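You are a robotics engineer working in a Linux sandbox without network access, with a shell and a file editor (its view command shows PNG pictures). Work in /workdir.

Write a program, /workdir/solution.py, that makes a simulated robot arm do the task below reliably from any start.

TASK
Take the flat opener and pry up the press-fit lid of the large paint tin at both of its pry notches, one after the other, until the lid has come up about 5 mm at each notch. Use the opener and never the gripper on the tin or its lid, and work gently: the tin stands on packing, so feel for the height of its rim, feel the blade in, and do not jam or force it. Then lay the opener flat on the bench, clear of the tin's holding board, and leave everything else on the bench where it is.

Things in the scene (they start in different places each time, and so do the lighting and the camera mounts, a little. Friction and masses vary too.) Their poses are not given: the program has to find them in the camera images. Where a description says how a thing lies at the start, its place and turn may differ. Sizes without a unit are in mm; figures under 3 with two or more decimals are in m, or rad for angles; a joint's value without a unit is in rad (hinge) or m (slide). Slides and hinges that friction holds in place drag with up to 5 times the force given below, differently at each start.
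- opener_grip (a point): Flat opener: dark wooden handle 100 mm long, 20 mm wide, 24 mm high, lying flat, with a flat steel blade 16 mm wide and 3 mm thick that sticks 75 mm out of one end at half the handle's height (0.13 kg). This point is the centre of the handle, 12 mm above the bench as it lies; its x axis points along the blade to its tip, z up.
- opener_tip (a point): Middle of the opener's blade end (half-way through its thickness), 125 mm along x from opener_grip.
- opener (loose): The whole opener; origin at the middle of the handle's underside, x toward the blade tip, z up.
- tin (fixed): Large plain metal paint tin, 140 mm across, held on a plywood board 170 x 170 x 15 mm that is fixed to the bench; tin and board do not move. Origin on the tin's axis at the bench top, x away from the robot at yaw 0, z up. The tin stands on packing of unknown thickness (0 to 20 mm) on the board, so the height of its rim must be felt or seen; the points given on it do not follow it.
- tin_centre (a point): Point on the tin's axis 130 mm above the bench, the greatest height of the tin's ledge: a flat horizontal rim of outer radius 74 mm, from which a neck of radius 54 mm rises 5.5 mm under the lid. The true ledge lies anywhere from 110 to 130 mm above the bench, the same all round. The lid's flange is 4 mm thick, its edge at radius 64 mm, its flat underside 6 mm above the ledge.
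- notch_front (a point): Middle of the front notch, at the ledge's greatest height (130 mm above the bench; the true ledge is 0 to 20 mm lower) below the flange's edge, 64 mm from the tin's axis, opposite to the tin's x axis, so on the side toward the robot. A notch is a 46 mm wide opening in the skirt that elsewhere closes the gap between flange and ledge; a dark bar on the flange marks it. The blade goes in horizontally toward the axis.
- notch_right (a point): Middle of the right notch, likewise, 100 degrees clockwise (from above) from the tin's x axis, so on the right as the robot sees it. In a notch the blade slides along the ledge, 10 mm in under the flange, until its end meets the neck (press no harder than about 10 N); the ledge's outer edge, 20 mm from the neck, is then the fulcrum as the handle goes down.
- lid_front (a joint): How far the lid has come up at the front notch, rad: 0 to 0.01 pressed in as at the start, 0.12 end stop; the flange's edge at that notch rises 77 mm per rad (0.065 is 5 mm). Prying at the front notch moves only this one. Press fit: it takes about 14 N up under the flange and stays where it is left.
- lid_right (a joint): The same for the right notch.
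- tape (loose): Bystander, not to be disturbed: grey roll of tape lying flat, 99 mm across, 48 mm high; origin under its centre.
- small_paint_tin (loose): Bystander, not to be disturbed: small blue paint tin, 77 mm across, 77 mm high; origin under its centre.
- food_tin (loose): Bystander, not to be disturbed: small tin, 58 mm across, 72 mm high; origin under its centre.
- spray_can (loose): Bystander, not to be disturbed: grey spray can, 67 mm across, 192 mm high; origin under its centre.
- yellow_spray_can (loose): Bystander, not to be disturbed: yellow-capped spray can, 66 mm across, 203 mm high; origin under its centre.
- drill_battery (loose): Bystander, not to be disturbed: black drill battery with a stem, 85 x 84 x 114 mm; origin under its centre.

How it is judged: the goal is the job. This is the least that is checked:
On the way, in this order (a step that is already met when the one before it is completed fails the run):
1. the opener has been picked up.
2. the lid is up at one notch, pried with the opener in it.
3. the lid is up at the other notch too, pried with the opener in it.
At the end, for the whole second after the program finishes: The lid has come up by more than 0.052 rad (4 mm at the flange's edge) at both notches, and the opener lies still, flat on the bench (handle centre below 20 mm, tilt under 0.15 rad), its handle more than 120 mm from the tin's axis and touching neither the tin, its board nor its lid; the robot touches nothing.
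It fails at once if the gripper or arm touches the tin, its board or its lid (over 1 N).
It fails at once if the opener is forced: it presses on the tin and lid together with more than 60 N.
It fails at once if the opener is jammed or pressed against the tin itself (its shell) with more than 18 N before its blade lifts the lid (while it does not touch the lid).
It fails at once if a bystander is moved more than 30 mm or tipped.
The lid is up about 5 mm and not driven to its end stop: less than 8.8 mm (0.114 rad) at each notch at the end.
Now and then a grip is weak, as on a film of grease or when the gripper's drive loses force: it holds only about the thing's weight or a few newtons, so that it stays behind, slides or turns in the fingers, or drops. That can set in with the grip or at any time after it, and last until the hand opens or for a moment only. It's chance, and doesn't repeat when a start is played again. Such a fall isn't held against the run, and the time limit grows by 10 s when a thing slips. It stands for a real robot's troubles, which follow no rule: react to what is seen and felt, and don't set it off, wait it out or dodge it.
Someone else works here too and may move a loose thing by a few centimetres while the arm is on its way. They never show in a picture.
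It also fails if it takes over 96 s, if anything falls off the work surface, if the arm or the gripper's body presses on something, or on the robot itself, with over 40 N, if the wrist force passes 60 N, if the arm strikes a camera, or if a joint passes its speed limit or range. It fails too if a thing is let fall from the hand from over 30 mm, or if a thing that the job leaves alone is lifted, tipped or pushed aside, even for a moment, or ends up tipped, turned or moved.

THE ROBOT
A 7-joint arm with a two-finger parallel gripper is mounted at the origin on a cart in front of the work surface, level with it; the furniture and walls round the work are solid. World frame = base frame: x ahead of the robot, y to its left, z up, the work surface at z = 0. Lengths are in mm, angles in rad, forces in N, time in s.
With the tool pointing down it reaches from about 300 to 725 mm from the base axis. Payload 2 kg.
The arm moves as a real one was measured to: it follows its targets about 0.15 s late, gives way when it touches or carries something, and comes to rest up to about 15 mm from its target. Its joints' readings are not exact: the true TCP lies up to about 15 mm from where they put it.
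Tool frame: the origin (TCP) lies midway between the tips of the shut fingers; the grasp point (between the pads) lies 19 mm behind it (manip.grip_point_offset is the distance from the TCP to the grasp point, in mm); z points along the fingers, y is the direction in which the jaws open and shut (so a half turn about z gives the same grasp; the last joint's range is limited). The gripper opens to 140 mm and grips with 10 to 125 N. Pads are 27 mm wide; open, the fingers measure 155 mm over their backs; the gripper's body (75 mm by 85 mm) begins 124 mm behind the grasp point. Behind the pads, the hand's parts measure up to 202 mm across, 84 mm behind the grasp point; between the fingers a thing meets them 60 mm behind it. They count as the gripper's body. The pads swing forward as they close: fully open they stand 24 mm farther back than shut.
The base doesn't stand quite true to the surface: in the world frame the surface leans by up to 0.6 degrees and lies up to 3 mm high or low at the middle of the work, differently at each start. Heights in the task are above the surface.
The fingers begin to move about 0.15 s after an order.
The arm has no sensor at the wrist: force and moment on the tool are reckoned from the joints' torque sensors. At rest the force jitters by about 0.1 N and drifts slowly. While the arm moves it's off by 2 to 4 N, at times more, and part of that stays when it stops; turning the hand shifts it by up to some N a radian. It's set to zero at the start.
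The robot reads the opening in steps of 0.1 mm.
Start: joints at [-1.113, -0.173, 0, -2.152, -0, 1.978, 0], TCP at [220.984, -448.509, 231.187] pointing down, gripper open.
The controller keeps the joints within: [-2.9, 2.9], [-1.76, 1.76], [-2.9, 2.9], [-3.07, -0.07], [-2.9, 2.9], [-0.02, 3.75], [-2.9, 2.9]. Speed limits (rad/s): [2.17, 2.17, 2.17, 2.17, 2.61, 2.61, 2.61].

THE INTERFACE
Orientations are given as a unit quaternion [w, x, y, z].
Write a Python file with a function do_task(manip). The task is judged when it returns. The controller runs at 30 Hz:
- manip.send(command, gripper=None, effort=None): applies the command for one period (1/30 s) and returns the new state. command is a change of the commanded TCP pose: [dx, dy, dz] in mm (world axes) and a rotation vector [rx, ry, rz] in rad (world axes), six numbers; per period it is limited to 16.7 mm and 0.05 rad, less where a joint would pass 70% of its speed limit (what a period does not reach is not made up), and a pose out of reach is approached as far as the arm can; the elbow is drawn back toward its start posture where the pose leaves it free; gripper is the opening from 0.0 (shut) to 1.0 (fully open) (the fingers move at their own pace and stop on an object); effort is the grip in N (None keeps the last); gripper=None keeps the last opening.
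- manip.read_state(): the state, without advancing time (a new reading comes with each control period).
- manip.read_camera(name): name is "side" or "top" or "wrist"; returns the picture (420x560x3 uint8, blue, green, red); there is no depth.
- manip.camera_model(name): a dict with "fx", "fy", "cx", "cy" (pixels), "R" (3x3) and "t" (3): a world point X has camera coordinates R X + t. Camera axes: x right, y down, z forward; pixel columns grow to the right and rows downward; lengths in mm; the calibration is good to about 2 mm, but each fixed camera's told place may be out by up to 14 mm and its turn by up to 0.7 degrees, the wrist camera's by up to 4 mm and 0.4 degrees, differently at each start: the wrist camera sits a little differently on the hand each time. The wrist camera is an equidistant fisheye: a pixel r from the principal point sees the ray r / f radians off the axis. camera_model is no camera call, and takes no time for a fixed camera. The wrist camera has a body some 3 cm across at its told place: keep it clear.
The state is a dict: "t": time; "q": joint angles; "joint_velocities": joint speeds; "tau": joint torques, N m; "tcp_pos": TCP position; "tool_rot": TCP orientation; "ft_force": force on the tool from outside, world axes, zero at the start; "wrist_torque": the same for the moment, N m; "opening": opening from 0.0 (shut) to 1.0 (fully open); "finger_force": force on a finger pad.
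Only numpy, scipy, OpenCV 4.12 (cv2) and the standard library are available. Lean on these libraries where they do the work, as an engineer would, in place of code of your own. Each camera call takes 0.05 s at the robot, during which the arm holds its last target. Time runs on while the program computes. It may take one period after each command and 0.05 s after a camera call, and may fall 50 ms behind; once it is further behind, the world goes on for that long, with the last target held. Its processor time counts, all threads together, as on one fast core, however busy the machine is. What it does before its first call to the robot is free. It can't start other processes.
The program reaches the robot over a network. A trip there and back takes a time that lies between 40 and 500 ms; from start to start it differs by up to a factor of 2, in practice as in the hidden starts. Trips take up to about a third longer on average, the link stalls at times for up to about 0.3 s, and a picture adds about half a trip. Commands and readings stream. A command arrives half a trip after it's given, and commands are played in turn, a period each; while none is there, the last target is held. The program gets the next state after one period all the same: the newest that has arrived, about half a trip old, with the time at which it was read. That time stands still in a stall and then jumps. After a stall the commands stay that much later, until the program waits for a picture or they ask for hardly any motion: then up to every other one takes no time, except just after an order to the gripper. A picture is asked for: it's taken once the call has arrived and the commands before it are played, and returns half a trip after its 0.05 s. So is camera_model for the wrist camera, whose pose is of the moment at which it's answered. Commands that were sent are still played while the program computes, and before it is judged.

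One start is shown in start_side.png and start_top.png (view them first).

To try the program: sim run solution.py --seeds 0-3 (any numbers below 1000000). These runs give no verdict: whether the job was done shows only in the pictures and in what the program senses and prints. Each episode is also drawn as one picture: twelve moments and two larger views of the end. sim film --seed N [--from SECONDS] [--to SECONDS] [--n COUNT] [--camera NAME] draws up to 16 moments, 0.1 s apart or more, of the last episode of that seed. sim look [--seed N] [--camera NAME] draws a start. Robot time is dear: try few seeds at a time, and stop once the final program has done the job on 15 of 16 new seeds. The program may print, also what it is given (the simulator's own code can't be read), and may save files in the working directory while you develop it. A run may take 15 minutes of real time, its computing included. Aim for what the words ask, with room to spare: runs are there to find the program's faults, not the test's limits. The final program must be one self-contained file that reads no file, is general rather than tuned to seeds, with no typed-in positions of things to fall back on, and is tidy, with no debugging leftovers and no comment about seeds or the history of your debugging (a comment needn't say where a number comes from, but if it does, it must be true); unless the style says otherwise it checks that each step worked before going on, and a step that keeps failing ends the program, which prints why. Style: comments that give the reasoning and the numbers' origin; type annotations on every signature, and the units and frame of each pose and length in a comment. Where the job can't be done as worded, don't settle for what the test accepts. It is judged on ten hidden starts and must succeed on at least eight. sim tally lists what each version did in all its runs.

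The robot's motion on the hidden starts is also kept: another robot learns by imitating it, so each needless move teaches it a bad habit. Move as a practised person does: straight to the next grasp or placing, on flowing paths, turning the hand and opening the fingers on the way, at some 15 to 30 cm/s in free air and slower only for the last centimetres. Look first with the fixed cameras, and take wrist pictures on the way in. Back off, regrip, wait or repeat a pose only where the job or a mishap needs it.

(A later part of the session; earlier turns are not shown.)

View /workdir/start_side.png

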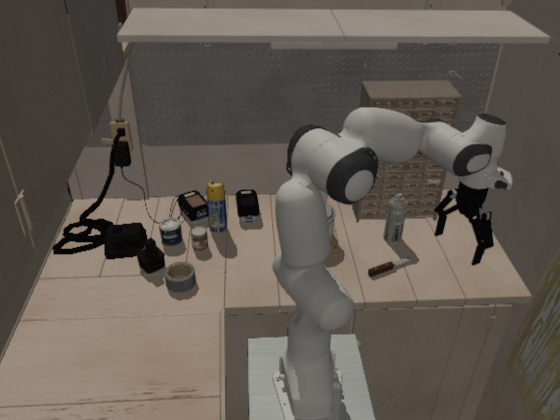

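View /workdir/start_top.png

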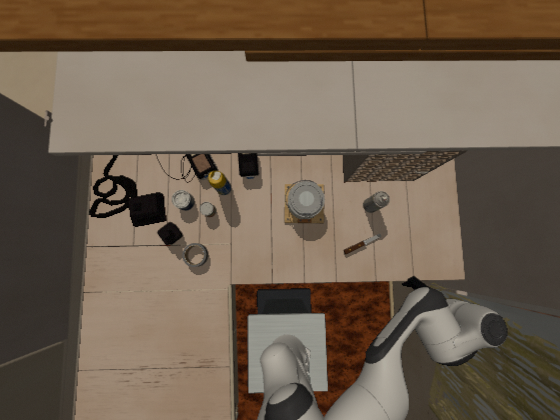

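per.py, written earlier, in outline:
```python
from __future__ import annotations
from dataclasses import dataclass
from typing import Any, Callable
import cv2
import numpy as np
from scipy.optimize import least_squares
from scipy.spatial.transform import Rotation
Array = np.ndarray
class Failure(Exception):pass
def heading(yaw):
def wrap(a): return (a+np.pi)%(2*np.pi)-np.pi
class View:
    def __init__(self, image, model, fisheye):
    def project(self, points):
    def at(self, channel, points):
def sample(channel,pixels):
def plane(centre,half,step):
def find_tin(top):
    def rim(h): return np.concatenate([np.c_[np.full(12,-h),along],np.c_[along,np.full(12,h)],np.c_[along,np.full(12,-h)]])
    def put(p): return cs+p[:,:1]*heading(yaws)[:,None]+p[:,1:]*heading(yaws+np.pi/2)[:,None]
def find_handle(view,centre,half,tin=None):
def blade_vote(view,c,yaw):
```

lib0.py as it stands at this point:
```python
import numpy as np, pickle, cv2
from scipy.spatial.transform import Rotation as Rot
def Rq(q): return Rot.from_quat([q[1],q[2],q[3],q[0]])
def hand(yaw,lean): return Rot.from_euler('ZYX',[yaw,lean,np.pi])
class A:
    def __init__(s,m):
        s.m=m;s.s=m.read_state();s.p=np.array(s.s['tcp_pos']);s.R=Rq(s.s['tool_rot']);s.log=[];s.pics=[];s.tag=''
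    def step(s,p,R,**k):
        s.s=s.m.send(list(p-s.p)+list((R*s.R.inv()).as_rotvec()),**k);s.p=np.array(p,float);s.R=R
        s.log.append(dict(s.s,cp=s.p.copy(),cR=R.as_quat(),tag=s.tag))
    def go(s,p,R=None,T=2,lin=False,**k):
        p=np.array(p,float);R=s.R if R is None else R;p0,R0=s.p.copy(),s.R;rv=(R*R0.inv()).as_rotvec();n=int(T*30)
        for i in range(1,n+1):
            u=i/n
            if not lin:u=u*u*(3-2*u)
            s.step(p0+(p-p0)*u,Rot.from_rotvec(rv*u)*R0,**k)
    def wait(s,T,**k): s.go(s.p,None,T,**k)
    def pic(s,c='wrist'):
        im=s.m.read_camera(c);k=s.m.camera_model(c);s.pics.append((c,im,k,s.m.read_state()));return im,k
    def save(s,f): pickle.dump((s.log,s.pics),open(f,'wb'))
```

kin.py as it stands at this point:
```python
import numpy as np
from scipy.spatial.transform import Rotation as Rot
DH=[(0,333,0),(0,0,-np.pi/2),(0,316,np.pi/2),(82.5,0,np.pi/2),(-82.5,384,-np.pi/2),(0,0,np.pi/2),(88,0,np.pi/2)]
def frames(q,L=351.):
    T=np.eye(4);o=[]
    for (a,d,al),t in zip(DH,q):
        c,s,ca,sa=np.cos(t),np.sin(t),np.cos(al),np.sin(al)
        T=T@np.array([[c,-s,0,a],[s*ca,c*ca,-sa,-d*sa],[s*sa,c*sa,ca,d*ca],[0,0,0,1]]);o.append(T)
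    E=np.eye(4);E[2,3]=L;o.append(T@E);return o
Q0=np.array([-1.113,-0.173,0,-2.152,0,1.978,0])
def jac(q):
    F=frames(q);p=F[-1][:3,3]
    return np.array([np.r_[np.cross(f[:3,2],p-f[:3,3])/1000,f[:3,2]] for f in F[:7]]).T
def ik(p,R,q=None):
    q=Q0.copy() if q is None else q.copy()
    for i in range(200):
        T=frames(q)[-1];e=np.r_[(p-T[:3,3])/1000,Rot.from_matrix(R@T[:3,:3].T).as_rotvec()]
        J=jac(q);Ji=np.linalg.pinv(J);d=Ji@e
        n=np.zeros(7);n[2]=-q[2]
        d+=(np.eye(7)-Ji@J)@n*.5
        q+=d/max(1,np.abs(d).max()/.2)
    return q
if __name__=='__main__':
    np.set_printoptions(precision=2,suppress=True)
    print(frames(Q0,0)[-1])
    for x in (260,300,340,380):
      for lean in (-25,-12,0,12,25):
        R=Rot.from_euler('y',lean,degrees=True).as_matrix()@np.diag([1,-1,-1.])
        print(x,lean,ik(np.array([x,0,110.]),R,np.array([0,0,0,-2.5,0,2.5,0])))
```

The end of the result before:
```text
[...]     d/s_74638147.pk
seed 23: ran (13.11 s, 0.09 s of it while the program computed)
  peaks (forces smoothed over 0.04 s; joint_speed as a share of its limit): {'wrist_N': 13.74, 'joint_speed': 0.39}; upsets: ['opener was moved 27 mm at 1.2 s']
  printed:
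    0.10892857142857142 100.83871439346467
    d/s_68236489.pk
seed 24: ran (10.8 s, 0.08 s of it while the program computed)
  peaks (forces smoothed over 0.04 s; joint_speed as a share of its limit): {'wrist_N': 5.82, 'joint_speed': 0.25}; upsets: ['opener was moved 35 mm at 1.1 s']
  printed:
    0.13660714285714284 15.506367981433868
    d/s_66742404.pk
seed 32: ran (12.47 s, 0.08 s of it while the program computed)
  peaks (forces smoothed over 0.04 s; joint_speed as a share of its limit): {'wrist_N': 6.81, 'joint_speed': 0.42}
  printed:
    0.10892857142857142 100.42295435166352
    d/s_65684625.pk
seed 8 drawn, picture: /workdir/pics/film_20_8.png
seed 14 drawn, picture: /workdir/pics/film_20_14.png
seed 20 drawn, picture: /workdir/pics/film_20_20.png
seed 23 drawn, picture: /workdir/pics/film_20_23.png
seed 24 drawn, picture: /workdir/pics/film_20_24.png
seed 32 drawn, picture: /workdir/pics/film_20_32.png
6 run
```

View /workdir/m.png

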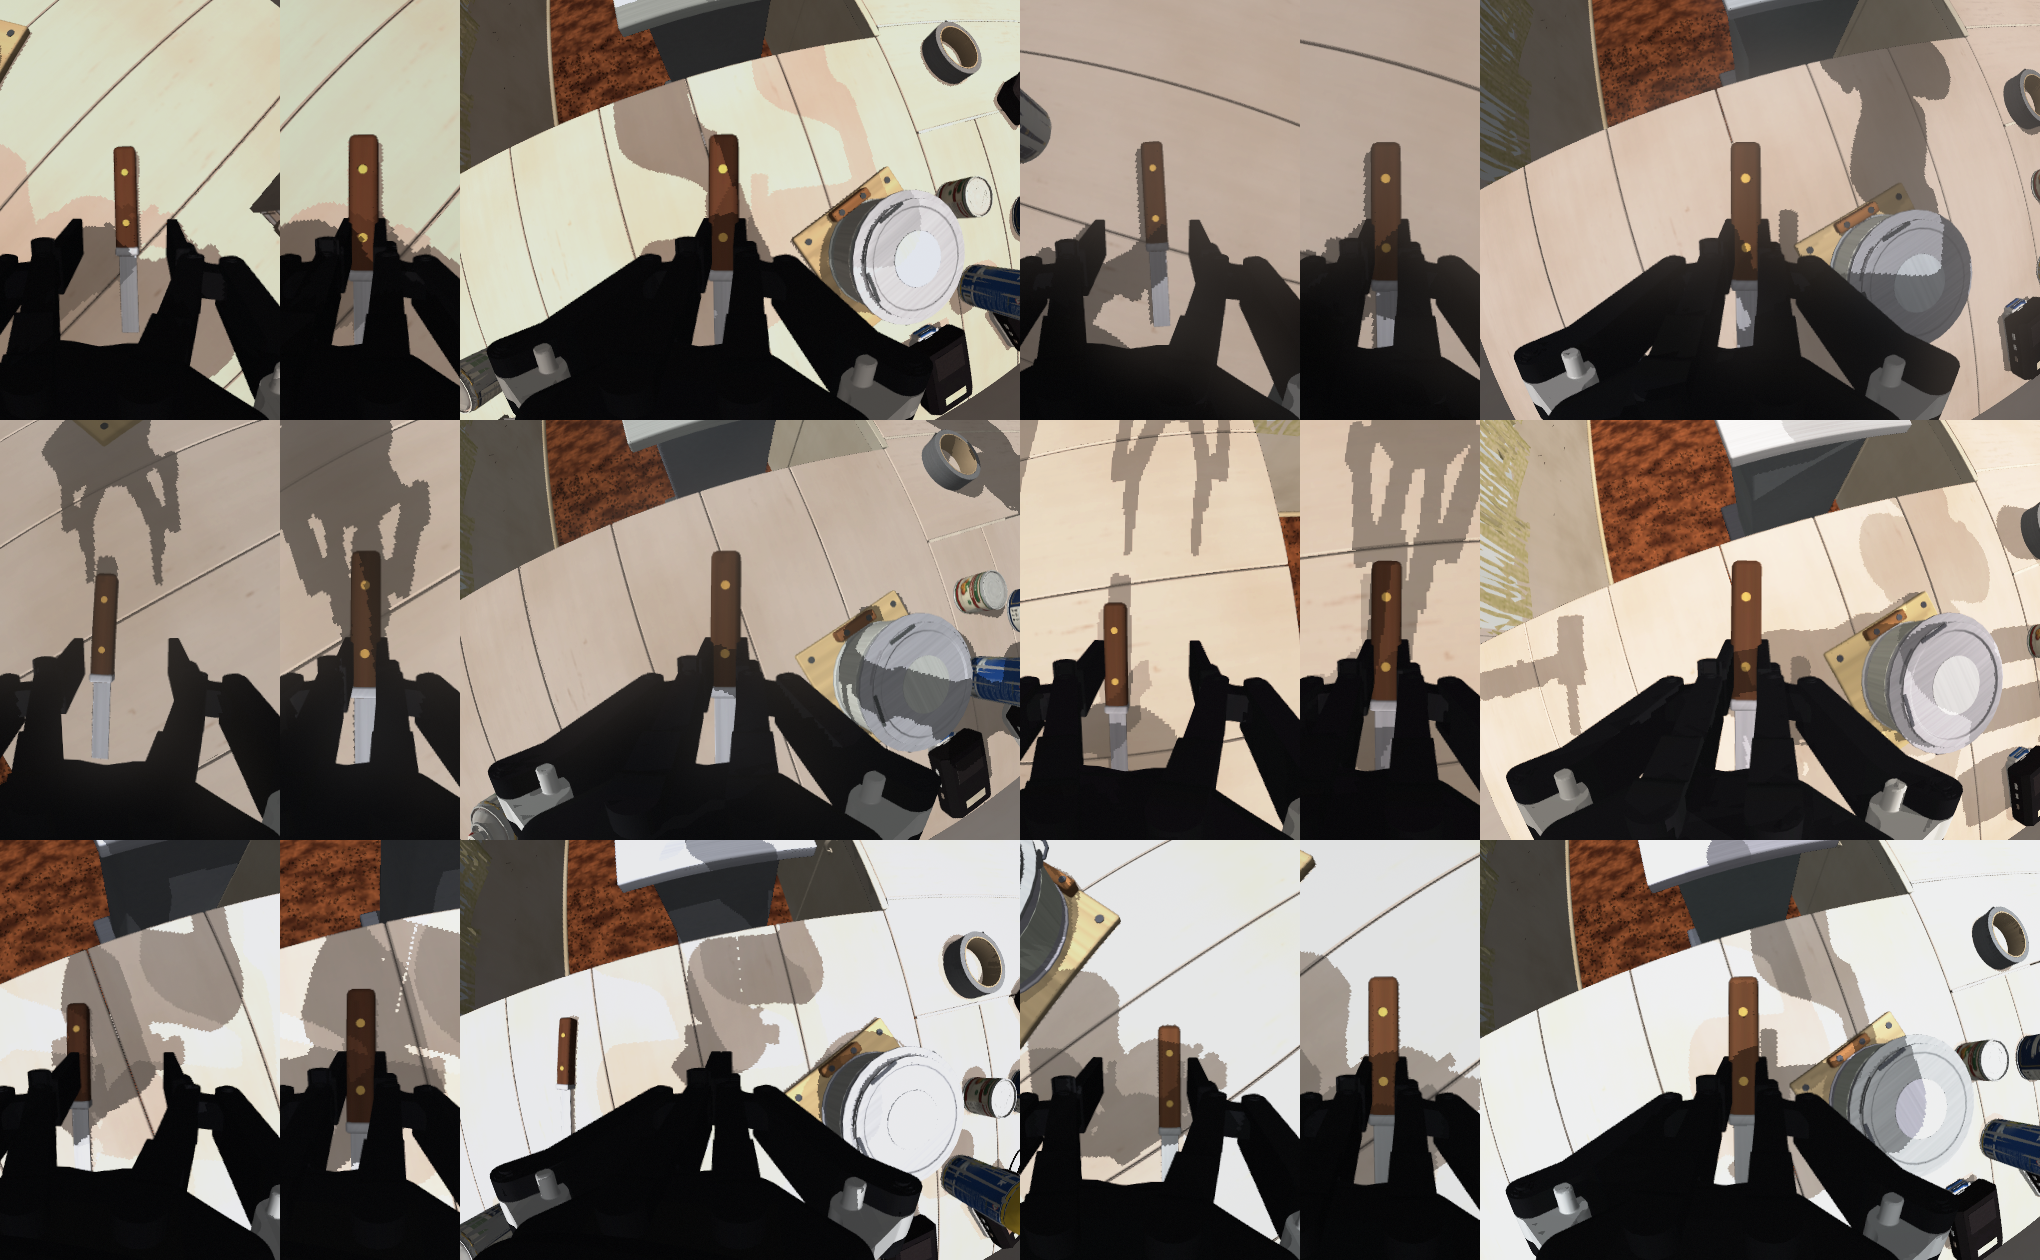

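```bash
cd /workdir; cat > fine.py <<'E'
from per import *
def line(a,b,n): return np.linspace(a,b,n)
def edge_profiles(view,edges,reach):
    offs=np.arange(-reach-1,reach+1.01,.5);P=[];N=[];G=[]
    for pts,ch,full in edges:
        px=view.project(pts);t=np.gradient(px,axis=0);n=np.c_[t[:,1],-t[:,0]]/np.linalg.norm(t,axis=1)[:,None]
        v=sample(ch,px[:,None]+offs[:,None]*n[:,None])
        g=(v[:,4:]-v[:,:-4])/full
        inside=(px>3).all(1)&(px<[556,416]).all(1)
        P.append(px);N.append(n);G.append(g*inside[:,None])
    return np.vstack(P),np.vstack(N),np.vstack(G),offs[2:-2]
def fit_edges(view,model,guess,slack,reaches):
    p=guess.copy()
    for reach in reaches:
        px,n,g,offs=edge_profiles(view,model(p),reach)
        i=np.clip((np.sqrt(np.maximum(g,0))*(1-.4*(offs/reach)**2)).argmax(1),1,len(offs)-2);r=np.arange(len(g))
        a,b,c=g[r,i-1],g[r,i],g[r,i+1]
        d=offs[i]+np.clip(.25*(a-c)/np.minimum(a-2*b+c,-1e-6),-.5,.5)
        w=np.clip(b,0,1)*(b>.3);found=px+d[:,None]*n
        def res(q):
            pr=view.project(np.vstack([e[0] for e in model(q)]))
            return np.r_[w*((pr-found)*n).sum(1),.3*(q-guess)/slack]
        s=least_squares(res,p,loss='cauchy',f_scale=max(.4,reach/5),x_scale=slack,max_nfev=8);p=s.x
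    good=(w>0)&(np.abs(s.fun[:len(w)])<w*1.0)
    return p,good,found
def place(pts,origin,yaw,pitch=0.): return Rotation.from_euler('ZY',[yaw,pitch]).apply(pts)+origin
def handle_model(view,guess):
    dark=-view.image[...,0].astype(np.float32)
    eye=Rotation.from_euler('z',-guess[3]).apply(view.eye-guess[:3])
    zl,zr=(-12 if eye[1]>10 else 12),(-12 if eye[1]<-10 else 12)
    zb=-12 if eye[0]<-50 else 12
    L=[line([-44,-10,zr],[44,-10,zr],14),line([44,10,zl],[-44,10,zl],14),line([-50,6,zb],[-50,-6,zb],7),line([50,-6,12],[50,6,12],7)]
    return lambda p:[(place(l,p[:3],p[3]),dark,25) for l in L]
def rivet(view,px,reach=7):
    x,y=np.round(px).astype(int)
    f=view.image.astype(np.float32)[y-reach-8:y+reach+9,x-reach-8:x+reach+9,1];f=np.log(f+10)
    d=cv2.GaussianBlur(f,(0,0),2)-cv2.GaussianBlur(f,(0,0),4)
    c=d[8:-8,8:-8];j,i=np.unravel_index(c.argmax(),c.shape)
    ch=-view.red[y-reach+j-6:y-reach+j+7,x-reach+i-6:x-reach+i+7];yy,xx=np.mgrid[-6:7,-6:7];r=np.hypot(xx,yy)
    lo,hi=np.median(ch[(r>5)&(r<6.5)]),np.median(ch[r<2]);w=np.clip(((ch-lo)/(hi-lo)-.2)/.6,0,1)*(r<5.5)
    return np.array([x-reach+i+(w*xx).sum()/w.sum(),y-reach+j+(w*yy).sum()/w.sum()]),c.max(),hi-lo
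def arc(r,z,a0,a1,n): return r*heading(np.linspace(a0,a1,n))+z*UP
def tin_model(view,guess):
    # x,y,bench z,yaw,ledge height
    to=view.eye-guess[:3];a=np.arctan2(to[1],to[0]);t=np.arccos(70/np.hypot(*to[:2]))
    eye=Rotation.from_euler('z',-guess[3]).apply(to)
    board=[]
    for k in range(4):
        o=heading(np.array(k*np.pi/2));s=heading(np.array((k+1)*np.pi/2))
        if eye@o>85: board.append(line(85*o-78*s,85*o+78*s,20))
        else:
            e=np.sign(eye@s);board.append(line(85*o+15*UP+e*80*s,85*o+15*UP+e*35*s,10)[::-int(e)])
    cool=-view.warm
    def model(p):
        o=p[:3];h=p[4]
        return [(place(b,o,p[3]),view.yellow,.15) for b in board]+[
            (o+arc(74,h,a-1.2,a+1.2,30),view.light,.15),
            (o+arc(74,h,a+1.4,a+2*np.pi-1.4,40),cool,.1),
            (o+arc(64,h+10,a-1.2,a+1.2,20),view.light,.15)]
    return model
E
cat > t2.py <<'E'
from fine import *;from lib0 import Rq;import pickle,time
np.set_printoptions(precision=2,suppress=True)
o=[]
for s in (8,14,20,23,24,32):
    L,P=pickle.load(open(f'd/g{s}.pk','rb'));top=View(P[0][1],P[0][2],False);tin,psi=find_tin(top)[:2]
    w=View(P[1][1],P[1][2],True);tp=P[1][3]['tcp_pos'];x=Rq(P[1][3]['tool_rot']).as_matrix()[:,0];y=np.arctan2(x[1],x[0])
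    t0=time.time();sc,h,y2=find_handle(w,tp*[1,1,0]+24*UP-20*x*[1,1,0],(90,90));y+=wrap(2*(y2-y))/2
    g=np.r_[h[:2],12,y];p,good,f=fit_edges(w,handle_model(w,g),g,np.array([10,10,10,.1]),(8,4,2))
    rv=w.project(place([[-25,0,12],[25,0,12]],p[:3],p[3]));print(s,sc,g,p,good.mean(),[rivet(w,r)[0]-r for r in rv],time.time()-t0)
    w2=View(P[2][1],P[2][2],True);w3=View(P[3][1],P[3][2],True)
    rv=w2.project(place([[-25,0,12],[25,0,12]],p[:3],p[3]));print('   tcp',P[2][3]['tcp_pos'],rv.ravel())
    if s!=24:
      for v in (w2,w3):print('    ',[rivet(v,r,10) for r in rv])
    t0=time.time();g=np.r_[tin[:2],p[2]-12,psi,120];m=tin_model(w3,g)
    # coarse
    best=[]
    e=m(g);px,n,_,_=edge_profiles(w3,e,1)
    sh=plane(np.zeros(3),(36,36),2.).reshape(-1,1,3);S=0;k=0;SS=[]
    def score(edges,shifts):
        tot=0
        for pts,ch,full in edges:
            px=w3.project(pts);t=np.gradient(px,axis=0);n=np.c_[t[:,1],-t[:,0]]/np.linalg.norm(t,axis=1)[:,None]
            q=w3.project(pts+shifts);tot=tot+np.clip((sample(ch,q+2*n)-sample(ch,q-2*n))/full,-.3,1).sum(-1)
        return tot
    sb=score(e[:4],sh);hs=np.arange(-12,12.1,2);sr=np.array([score(e[4:],sh+h*UP) for h in hs]);i=np.unravel_index((sb+sr).argmax(),sr.shape)
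    g2=g+np.r_[sh[i[1],0,:2],0,0,hs[i[0]]];t1=time.time()
    q,good,f=fit_edges(w3,tin_model(w3,g2),g2,np.array([10,10,4,.1,10]),(4,2.5,1.5))
    print('   tin',g,g2,q,good.mean(),t1-t0,time.time()-t1)
    im=cv2.resize(w3.image[150:370,320:540],None,fx=3,fy=3,interpolation=cv2.INTER_CUBIC)
    for pt,gd in zip(w3.project(np.vstack([e[0] for e in m(q)])),good): cv2.circle(im,tuple((((pt-[320,150])*3+1)*16).astype(int)),24,(0,255,0) if gd else (0,0,255),-1,cv2.LINE_AA,4)
    o.append(im)
cv2.imwrite('m.png',np.vstack([np.hstack(o[:3]),np.hstack(o[3:])]))
E
python3 t2.py
```

View /workdir/m.png

```text
8 0.58788455 [ 631.62 -176.77   12.     -2.3 ] [ 630.67 -176.13  -11.45   -2.35] 0.6666666666666666 [array([0.25, 1.27]), array([0.35, 0.71])] 0.0419464111328125
   tcp [ 617.55 -191.34   11.65] [262.82 172.05 266.05 238.86]
     [(array([262.22, 168.62]), np.float32(0.46390104), np.float32(0.39921284)), (array([262.95, 236.78]), np.float32(0.46230268), np.float32(0.29204082))]
     [(array([262.37, 168.47]), np.float32(0.5194745), np.float32(0.38529086)), (array([262.55, 236.94]), np.float32(0.3931799), np.float32(0.1926527))]
   tin [585.    92.   -23.45   0.32 120.  ] [595.    92.   -23.45   0.32 132.  ] [593.51  89.73  -4.82   0.36 115.96] 0.78 0.22269988059997559 0.051902055740356445
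14 0.23235929 [ 468.68 -436.37   12.      1.88] [ 467.06 -435.33   -5.88    1.91] 0.7619047619047619 [array([-0.54,  1.91]), array([0.24, 0.81])] 0.04510998725891113
   tcp [ 462.   -418.53   12.02] [266.92 174.34 268.48 242.71]
     [(array([264.96, 178.18]), np.float32(0.344563), np.float32(0.03529215)), (array([265.91, 247.19]), np.float32(0.27463293), np.float32(0.013422966))]
     [(array([265.15, 177.81]), np.float32(0.35432482), np.float32(0.08188796)), (array([265.86, 247.44]), np.float32(0.4197445), np.float32(0.041904807))]
   tin [573.   -46.   -17.88   0.22 120.  ] [583.   -82.   -17.88   0.22 128.  ] [581.21 -87.3   -7.13   0.24 125.62] 0.54 0.2571568489074707 0.06451535224914551
20 0.2680898 [ 442.4  -223.1    12.     -2.09] [ 441.1  -220.11   -8.65   -2.11] 0.8571428571428571 [array([-0.34,  1.35]), array([-0.08,  0.41])] 0.04369068145751953
   tcp [ 433.16 -239.7    11.28] [264.29 170.19 262.83 237.87]
     [(array([264.42, 164.35]), np.float32(0.3209648), np.float32(0.0537858)), (array([264.34, 233.11]), np.float32(0.3966136), np.float32(0.06279516))]
     [(array([264.84, 164.67]), np.float32(0.33722544), np.float32(0.033079147)), (array([265.7 , 234.13]), np.float32(0.27362967), np.float32(0.0030214787))]
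   tin [591.    62.   -20.65   0.27 120.  ] [605.    66.   -20.65   0.27 132.  ] [602.74  60.04  -5.93   0.27 130.48] 0.5066666666666667 0.20400595664978027 0.051004886627197266
23 0.5365276 [ 464.81 -321.65   12.      1.47] [ 467.62 -319.12    0.68    1.46] 0.8571428571428571 [array([-0.29,  1.92]), array([-0.38,  0.65])] 0.04413557052612305
   tcp [ 474.44 -305.7    14.45] [275.72 178.58 273.91 248.13]
     [(array([266.03, 176.36]), np.float32(0.44898844), np.float32(0.17568135)), (array([265.2 , 246.49]), np.float32(0.3951044), np.float32(0.17572069))]
     [(array([265.69, 176.29]), np.float32(0.40658808), np.float32(0.26917887)), (array([265.04, 246.39]), np.float32(0.40952873), np.float32(0.15682077))]
   tin [522.   -37.   -11.32   0.19 120.  ] [528.   -33.   -11.32   0.19 132.  ] [526.9  -36.68  -2.75   0.24 130.86] 0.74 0.21440339088439941 0.05154705047607422
24 0.36460146 [ 372.74 -260.22   12.     -0.21] [ 374.01 -267.47    0.98   -0.31] 0.6190476190476191 [array([0.1 , 5.15]), array([ 6.53, -6.2 ])] 0.0357358455657959
   tcp [ 389.92 -266.65   10.85] [263.92 176.18 257.5  246.5 ]
   tin [534.   143.   -11.02   0.43 120.  ] [548.   119.   -11.02   0.43 132.  ] [546.39 115.17  -0.39   0.49 127.45] 0.5666666666666667 0.20012331008911133 0.0529937744140625
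32 0.5480251 [ 607.38 -167.77   12.     -2.2 ] [ 607.4  -170.82   -5.27   -2.17] 0.6904761904761905 [array([-0.56,  2.14]), array([-0.42,  1.12])] 0.041916608810424805
   tcp [ 602.86 -187.22   11.85] [257.8  176.34 260.15 244.87]
     [(array([262.45, 171.43]), np.float32(0.38907862), np.float32(0.3231144)), (array([262.77, 240.87]), np.float32(0.39067698), np.float32(0.1875329))]
     [(array([262.56, 171.45]), np.float32(0.40213823), np.float32(0.27225208)), (array([263.06, 240.75]), np.float32(0.3658681), np.float32(0.17541337))]
   tin [549.    77.   -17.27   0.3  120.  ] [557.    51.   -17.27   0.3  132.  ] [554.62  45.15  -8.66   0.33 134.26] 0.5 0.2059764862060547 0.05089163780212402
```

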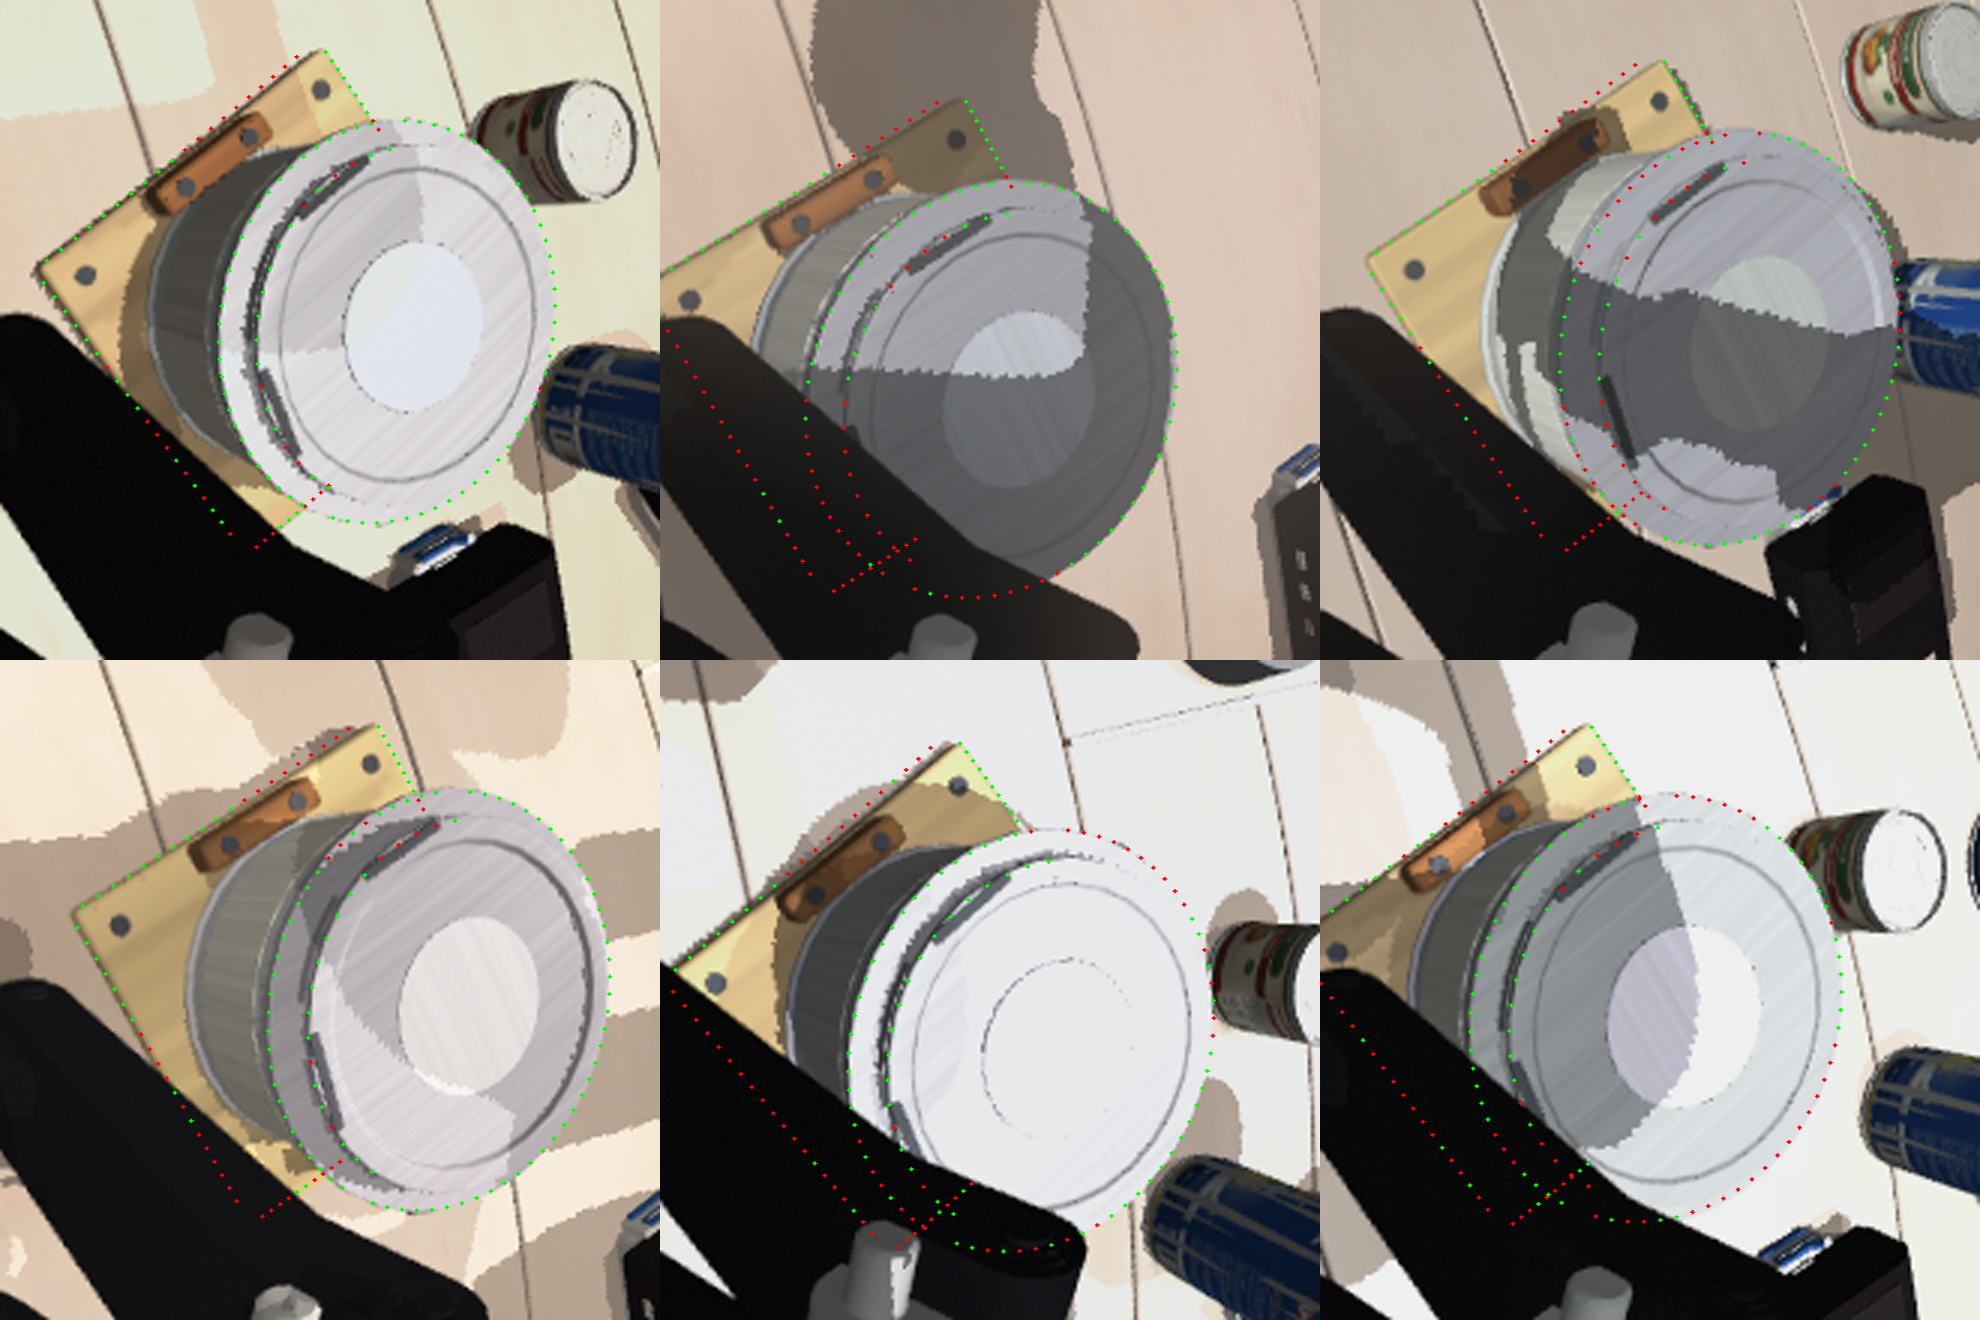

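```bash
cd /workdir; cat > t3.py <<'E'
from fine import *;import pickle
from scipy.ndimage import gaussian_filter1d
np.set_printoptions(precision=2,suppress=True)
def ray(v,px):
    m=v.model;u=(px-[m['cx'],m['cy']])/m['fx'];r=np.hypot(*u);return v.rot.T@np.r_[u/r*np.sin(r),np.cos(r)]
def rivet(view,px,reach=8):
    x,y=np.round(px).astype(int);f=np.log(view.image[...,1].astype(np.float32)+10)
    d=cv2.GaussianBlur(f,(0,0),2)-cv2.GaussianBlur(f,(0,0),4);c=d[y-reach:y+reach+1,x-reach:x+reach+1];j,i=np.unravel_index(c.argmax(),c.shape);x+=i-reach;y+=j-reach
    pk=lambda a,b,c:.5*(a-c)/(a-2*b+c)
    return np.array([x+pk(*d[y,x-1:x+2]),y+pk(*d[y-1:y+2,x])])
H={8:[630.67,-176.13,-11.45,-2.35],14:[467.06,-435.33,-5.88,1.91],20:[441.1,-220.11,-8.65,-2.11],23:[467.62,-319.12,0.68,1.46],32:[607.4,-170.82,-5.27,-2.17]}
o=[]
for s,p in H.items():
    L,P=pickle.load(open(f'd/g{s}.pk','rb'));p=np.array(p);R=[]
    for k in (1,2,3):
        v=View(P[k][1],P[k][2],True)
        if k<3: g=v.project(place([[-25,0,12],[25,0,12]],p[:3],p[3]));g[:,0]=g[:,0] if k==1 else 264
        a,b=[rivet(v,r) for r in g];u=np.arange(-.8,1.8,.002);pr=np.mean([sample(v.image[...,0].astype(np.float32),a+u[:,None]*(b-a)+[d,0]) for d in (-2,0,2)],0);gr=gaussian_filter1d(pr,5,order=1)
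        e0,e1=u[np.argmin(gr*(u<-.3))],u[np.argmax(gr*(u>1.3)*(u<1.6))]
        if k<3:
            X=[v.eye+ray(v,q)*(-1/ray(v,q)[2]) for q in (a+e0*(b-a),a,b,a+e1*(b-a))];d=np.array([np.linalg.norm(x-X[0]) for x in X]);R.append((v.eye[2],d))
        print('  ',a,b,np.linalg.norm(a-b).round(2),e0.round(3),e1.round(3))
        if k==2:o.append(cv2.resize(v.image[120:320,235:295],None,fx=5,fy=5,interpolation=cv2.INTER_CUBIC))
    (z1,d1),(z2,d2)=R;D2=(z1-z2)*d1[3]/(d2[3]-d1[3]);print(s,'top z',z2-D2,d2*D2,d2/d2[3],d1/d1[3])
cv2.imwrite('m.png',np.hstack(o))
E
python3 t3.py
```

View /workdir/m.png

```text
   [264.1  171.81] [265.5  222.35] 50.57 -0.514 1.494
   [262.3  168.71] [263.52 236.31] 67.61 -0.514 1.504
   [262.77 168.31] [262.58 236.92] 68.61 -0.504 1.486
8 top z 29.17579867707576 [ 0.   23.78 68.41 91.08] [0.   0.26 0.75 1.  ] [0.   0.26 0.76 1.  ]
   [272.17 167.41] [275.08 218.04] 50.72 -0.516 1.488
   [265.06 178.07] [265.69 247.73] 69.67 -0.524 1.466
   [265.04 177.85] [267.02 246.81] 68.98 -0.528 1.484
14 top z 31.65666778430949 [ 0.   24.51 69.97 91.51] [0.   0.27 0.76 1.  ] [0.   0.26 0.76 1.  ]
   [243.77 179.07] [241.2  229.42] 50.42 -0.518 1.498
   [263.22 163.92] [264.74 233.12] 69.22 -0.486 1.494
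   [265.12 164.56] [264.56 233.53] 68.97 -0.496 1.48
20 top z 28.220429412035486 [ 0.   23.27 69.18 91.92] [0.   0.25 0.75 1.  ] [0.   0.26 0.75 1.  ]
   [233.78 210.11] [234.63 261.28] 51.17 -0.55 1.486
   [266.67 176.44] [265.32 246.58] 70.16 -0.516 1.484
   [265.58 176.28] [265.44 245.63] 69.35 -0.522 1.494
23 top z 31.49834583508033 [ 0.   24.77 71.17 93.91] [0.   0.26 0.76 1.  ] [0.   0.27 0.76 1.  ]
   [288.99 212.79] [289.32 263.29] 50.5 -0.554 1.48
   [262.62 171.46] [263.04 240.89] 69.43 -0.508 1.486
   [262.72 171.31] [263.3  240.72] 69.41 -0.51 1.486
32 top z 22.78487315700309 [ 0.   24.81 72.02 95.23] [0.   0.26 0.76 1.  ] [0.   0.27 0.76 1.  ]
```

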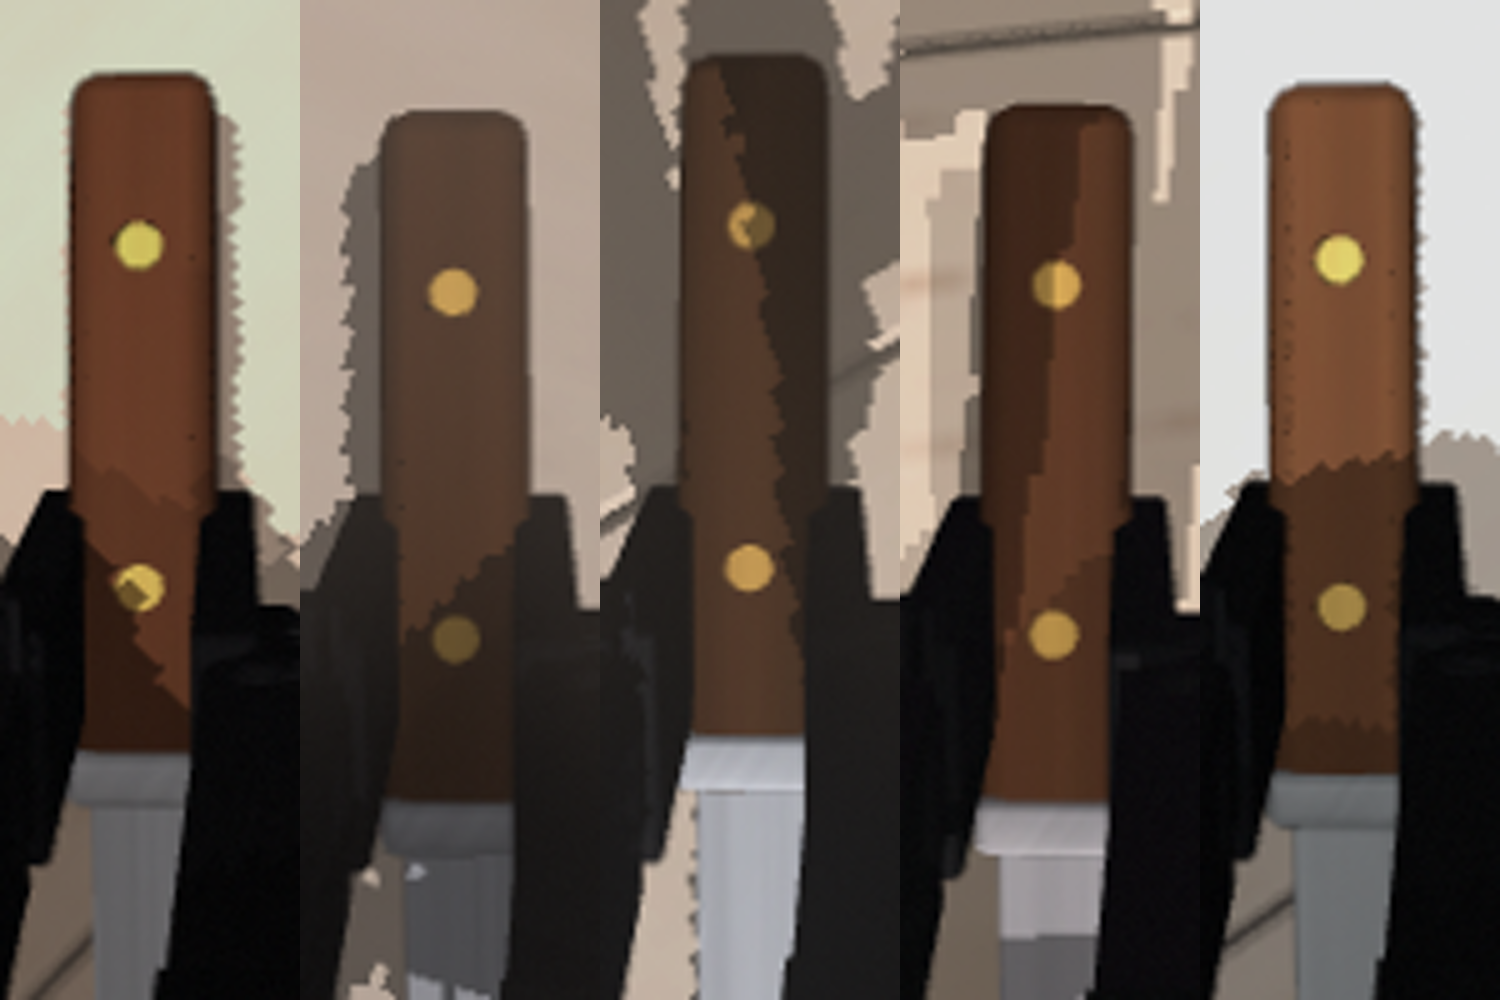

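```bash
cd /workdir; cat >> t3.py <<'E'
print()
for s in (8,14,20):
    L,P=pickle.load(open(f'd/g{s}.pk','rb'));p=np.array(H[s]);v=View(P[1][1],P[1][2],True)
    xs=np.arange(-60,150,.05);pts=place(np.c_[xs,0*xs,0*xs+12],p[:3],p[3]);px=v.project(pts)
    B=np.mean([sample(v.image[...,0].astype(np.float32),px+[d,0]) for d in (-3,-1,1,3)],0);W=np.mean([sample(v.image[...,2].astype(np.float32)-v.image[...,0],px+[d,0]) for d in (-3,-1,1,3)],0)
    gb,gw=gaussian_filter1d(B,8,order=1),gaussian_filter1d(W,8,order=1)
    i0,i1,i2=np.argmin(gb*(xs<-40)),np.argmax(gb*(xs>45)*(xs<53)),np.argmax(gw*(xs>120))
    def X(i,z): r=ray(v,px[i]);return v.eye+r*(z-v.eye[2])/r[2]
    from scipy.optimize import brentq
    z=brentq(lambda z:np.linalg.norm((X(i0,z+21)-X(i2,z+13.5))[:2])-175,-40,40)
    print(s,xs[[i0,i1,i2]],'bench',z,'brown',np.linalg.norm((X(i0,z+21)-X(i1,z+24))[:2]))
E
python3 t3.py | tail -3
```

```text
8 [-50.1   50.1  137.45] bench 5.484919017774685 brown 91.76213892300443
14 [-49.8   49.75 134.45] bench 5.431980750690064 brown 92.9127339579734
20 [-49.8  49.9 136.5] bench 6.524036034767922 brown 91.71761559153444
```

```bash
cd /workdir; python3 - <<'E'
from kin import *
from lib0 import hand
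for x,y in ((500,-300),(600,-200),(420,-400),(660,-200)):
  for L in (0,.2,.35):
    o=[]
    for d in (-2.75,2.75):
        b=np.arctan2(y,x);R=hand(b-d,L).as_matrix();q=ik(np.array([x,y,10.]),R,np.array([b,.4,0,-2,0,2.4,d]))
        w=np.array([x,y,10.])-351*R[:,2];e=w*[1,1,0];e=e-R[:,2]*(e@R[:,2]);w2=w-88*e/np.linalg.norm(e)
        o.append((round(q[6],2),round(np.arctan2(w[1],w[0])-(b-d),2),round(np.linalg.norm(w2-[0,0,333])),round(np.linalg.norm(frames(q)[5][:3,3]-[0,0,333])),round(q[3],2)))
    print(x,y,L,np.array(o).tolist())
for q4 in (-3.07,-3,-2.95,-2.9,-1.2,-1,-.8):print(q4,np.linalg.norm(frames([0,0,0,q4,0,0,0])[5][:3,3]-[0,0,333]))
E
```

```text
500 -300 0 [[-2.75, -2.75, 496.0, 496.0, -2.1], [2.75, 2.75, 496.0, 496.0, -2.1]]
500 -300 0.2 [[-2.54, -2.7, 433.0, 434.0, -2.32], [2.54, 2.7, 433.0, 434.0, -2.32]]
500 -300 0.35 [[-2.13, -2.65, 391.0, 403.0, -2.43], [2.13, 2.65, 391.0, 403.0, -2.43]]
600 -200 0 [[-2.75, -2.75, 545.0, 545.0, -1.9], [2.75, 2.75, 545.0, 545.0, -1.9]]
600 -200 0.2 [[-2.57, -2.7, 482.0, 483.0, -2.15], [2.57, 2.7, 482.0, 483.0, -2.15]]
600 -200 0.35 [[-2.24, -2.66, 440.0, 448.0, -2.28], [2.24, 2.66, 440.0, 448.0, -2.28]]
420 -400 0 [[-2.75, -2.75, 493.0, 493.0, -2.11], [2.75, 2.75, 493.0, 493.0, -2.11]]
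420 -400 0.2 [[-2.54, -2.7, 430.0, 431.0, -2.34], [2.54, 2.7, 430.0, 431.0, -2.34]]
420 -400 0.35 [[-2.13, -2.65, 388.0, 400.0, -2.44], [2.13, 2.65, 388.0, 400.0, -2.44]]
660 -200 0 [[-2.75, -2.75, 602.0, 602.0, -1.63], [2.75, 2.75, 602.0, 602.0, -1.63]]
660 -200 0.2 [[-2.6, -2.71, 539.0, 540.0, -1.92], [2.6, 2.71, 539.0, 540.0, -1.92]]
660 -200 0.35 [[-2.34, -2.67, 497.0, 501.0, -2.07], [2.34, 2.67, 497.0, 501.0, -2.07]]
-3.07 201.73671700724057
-3 224.59037106679196
-2.95 240.90328509015035
-2.9 257.16739755165304
-1.2 671.9987337896075
-1 694.1789535942509
-0.8 709.4910614630402
```

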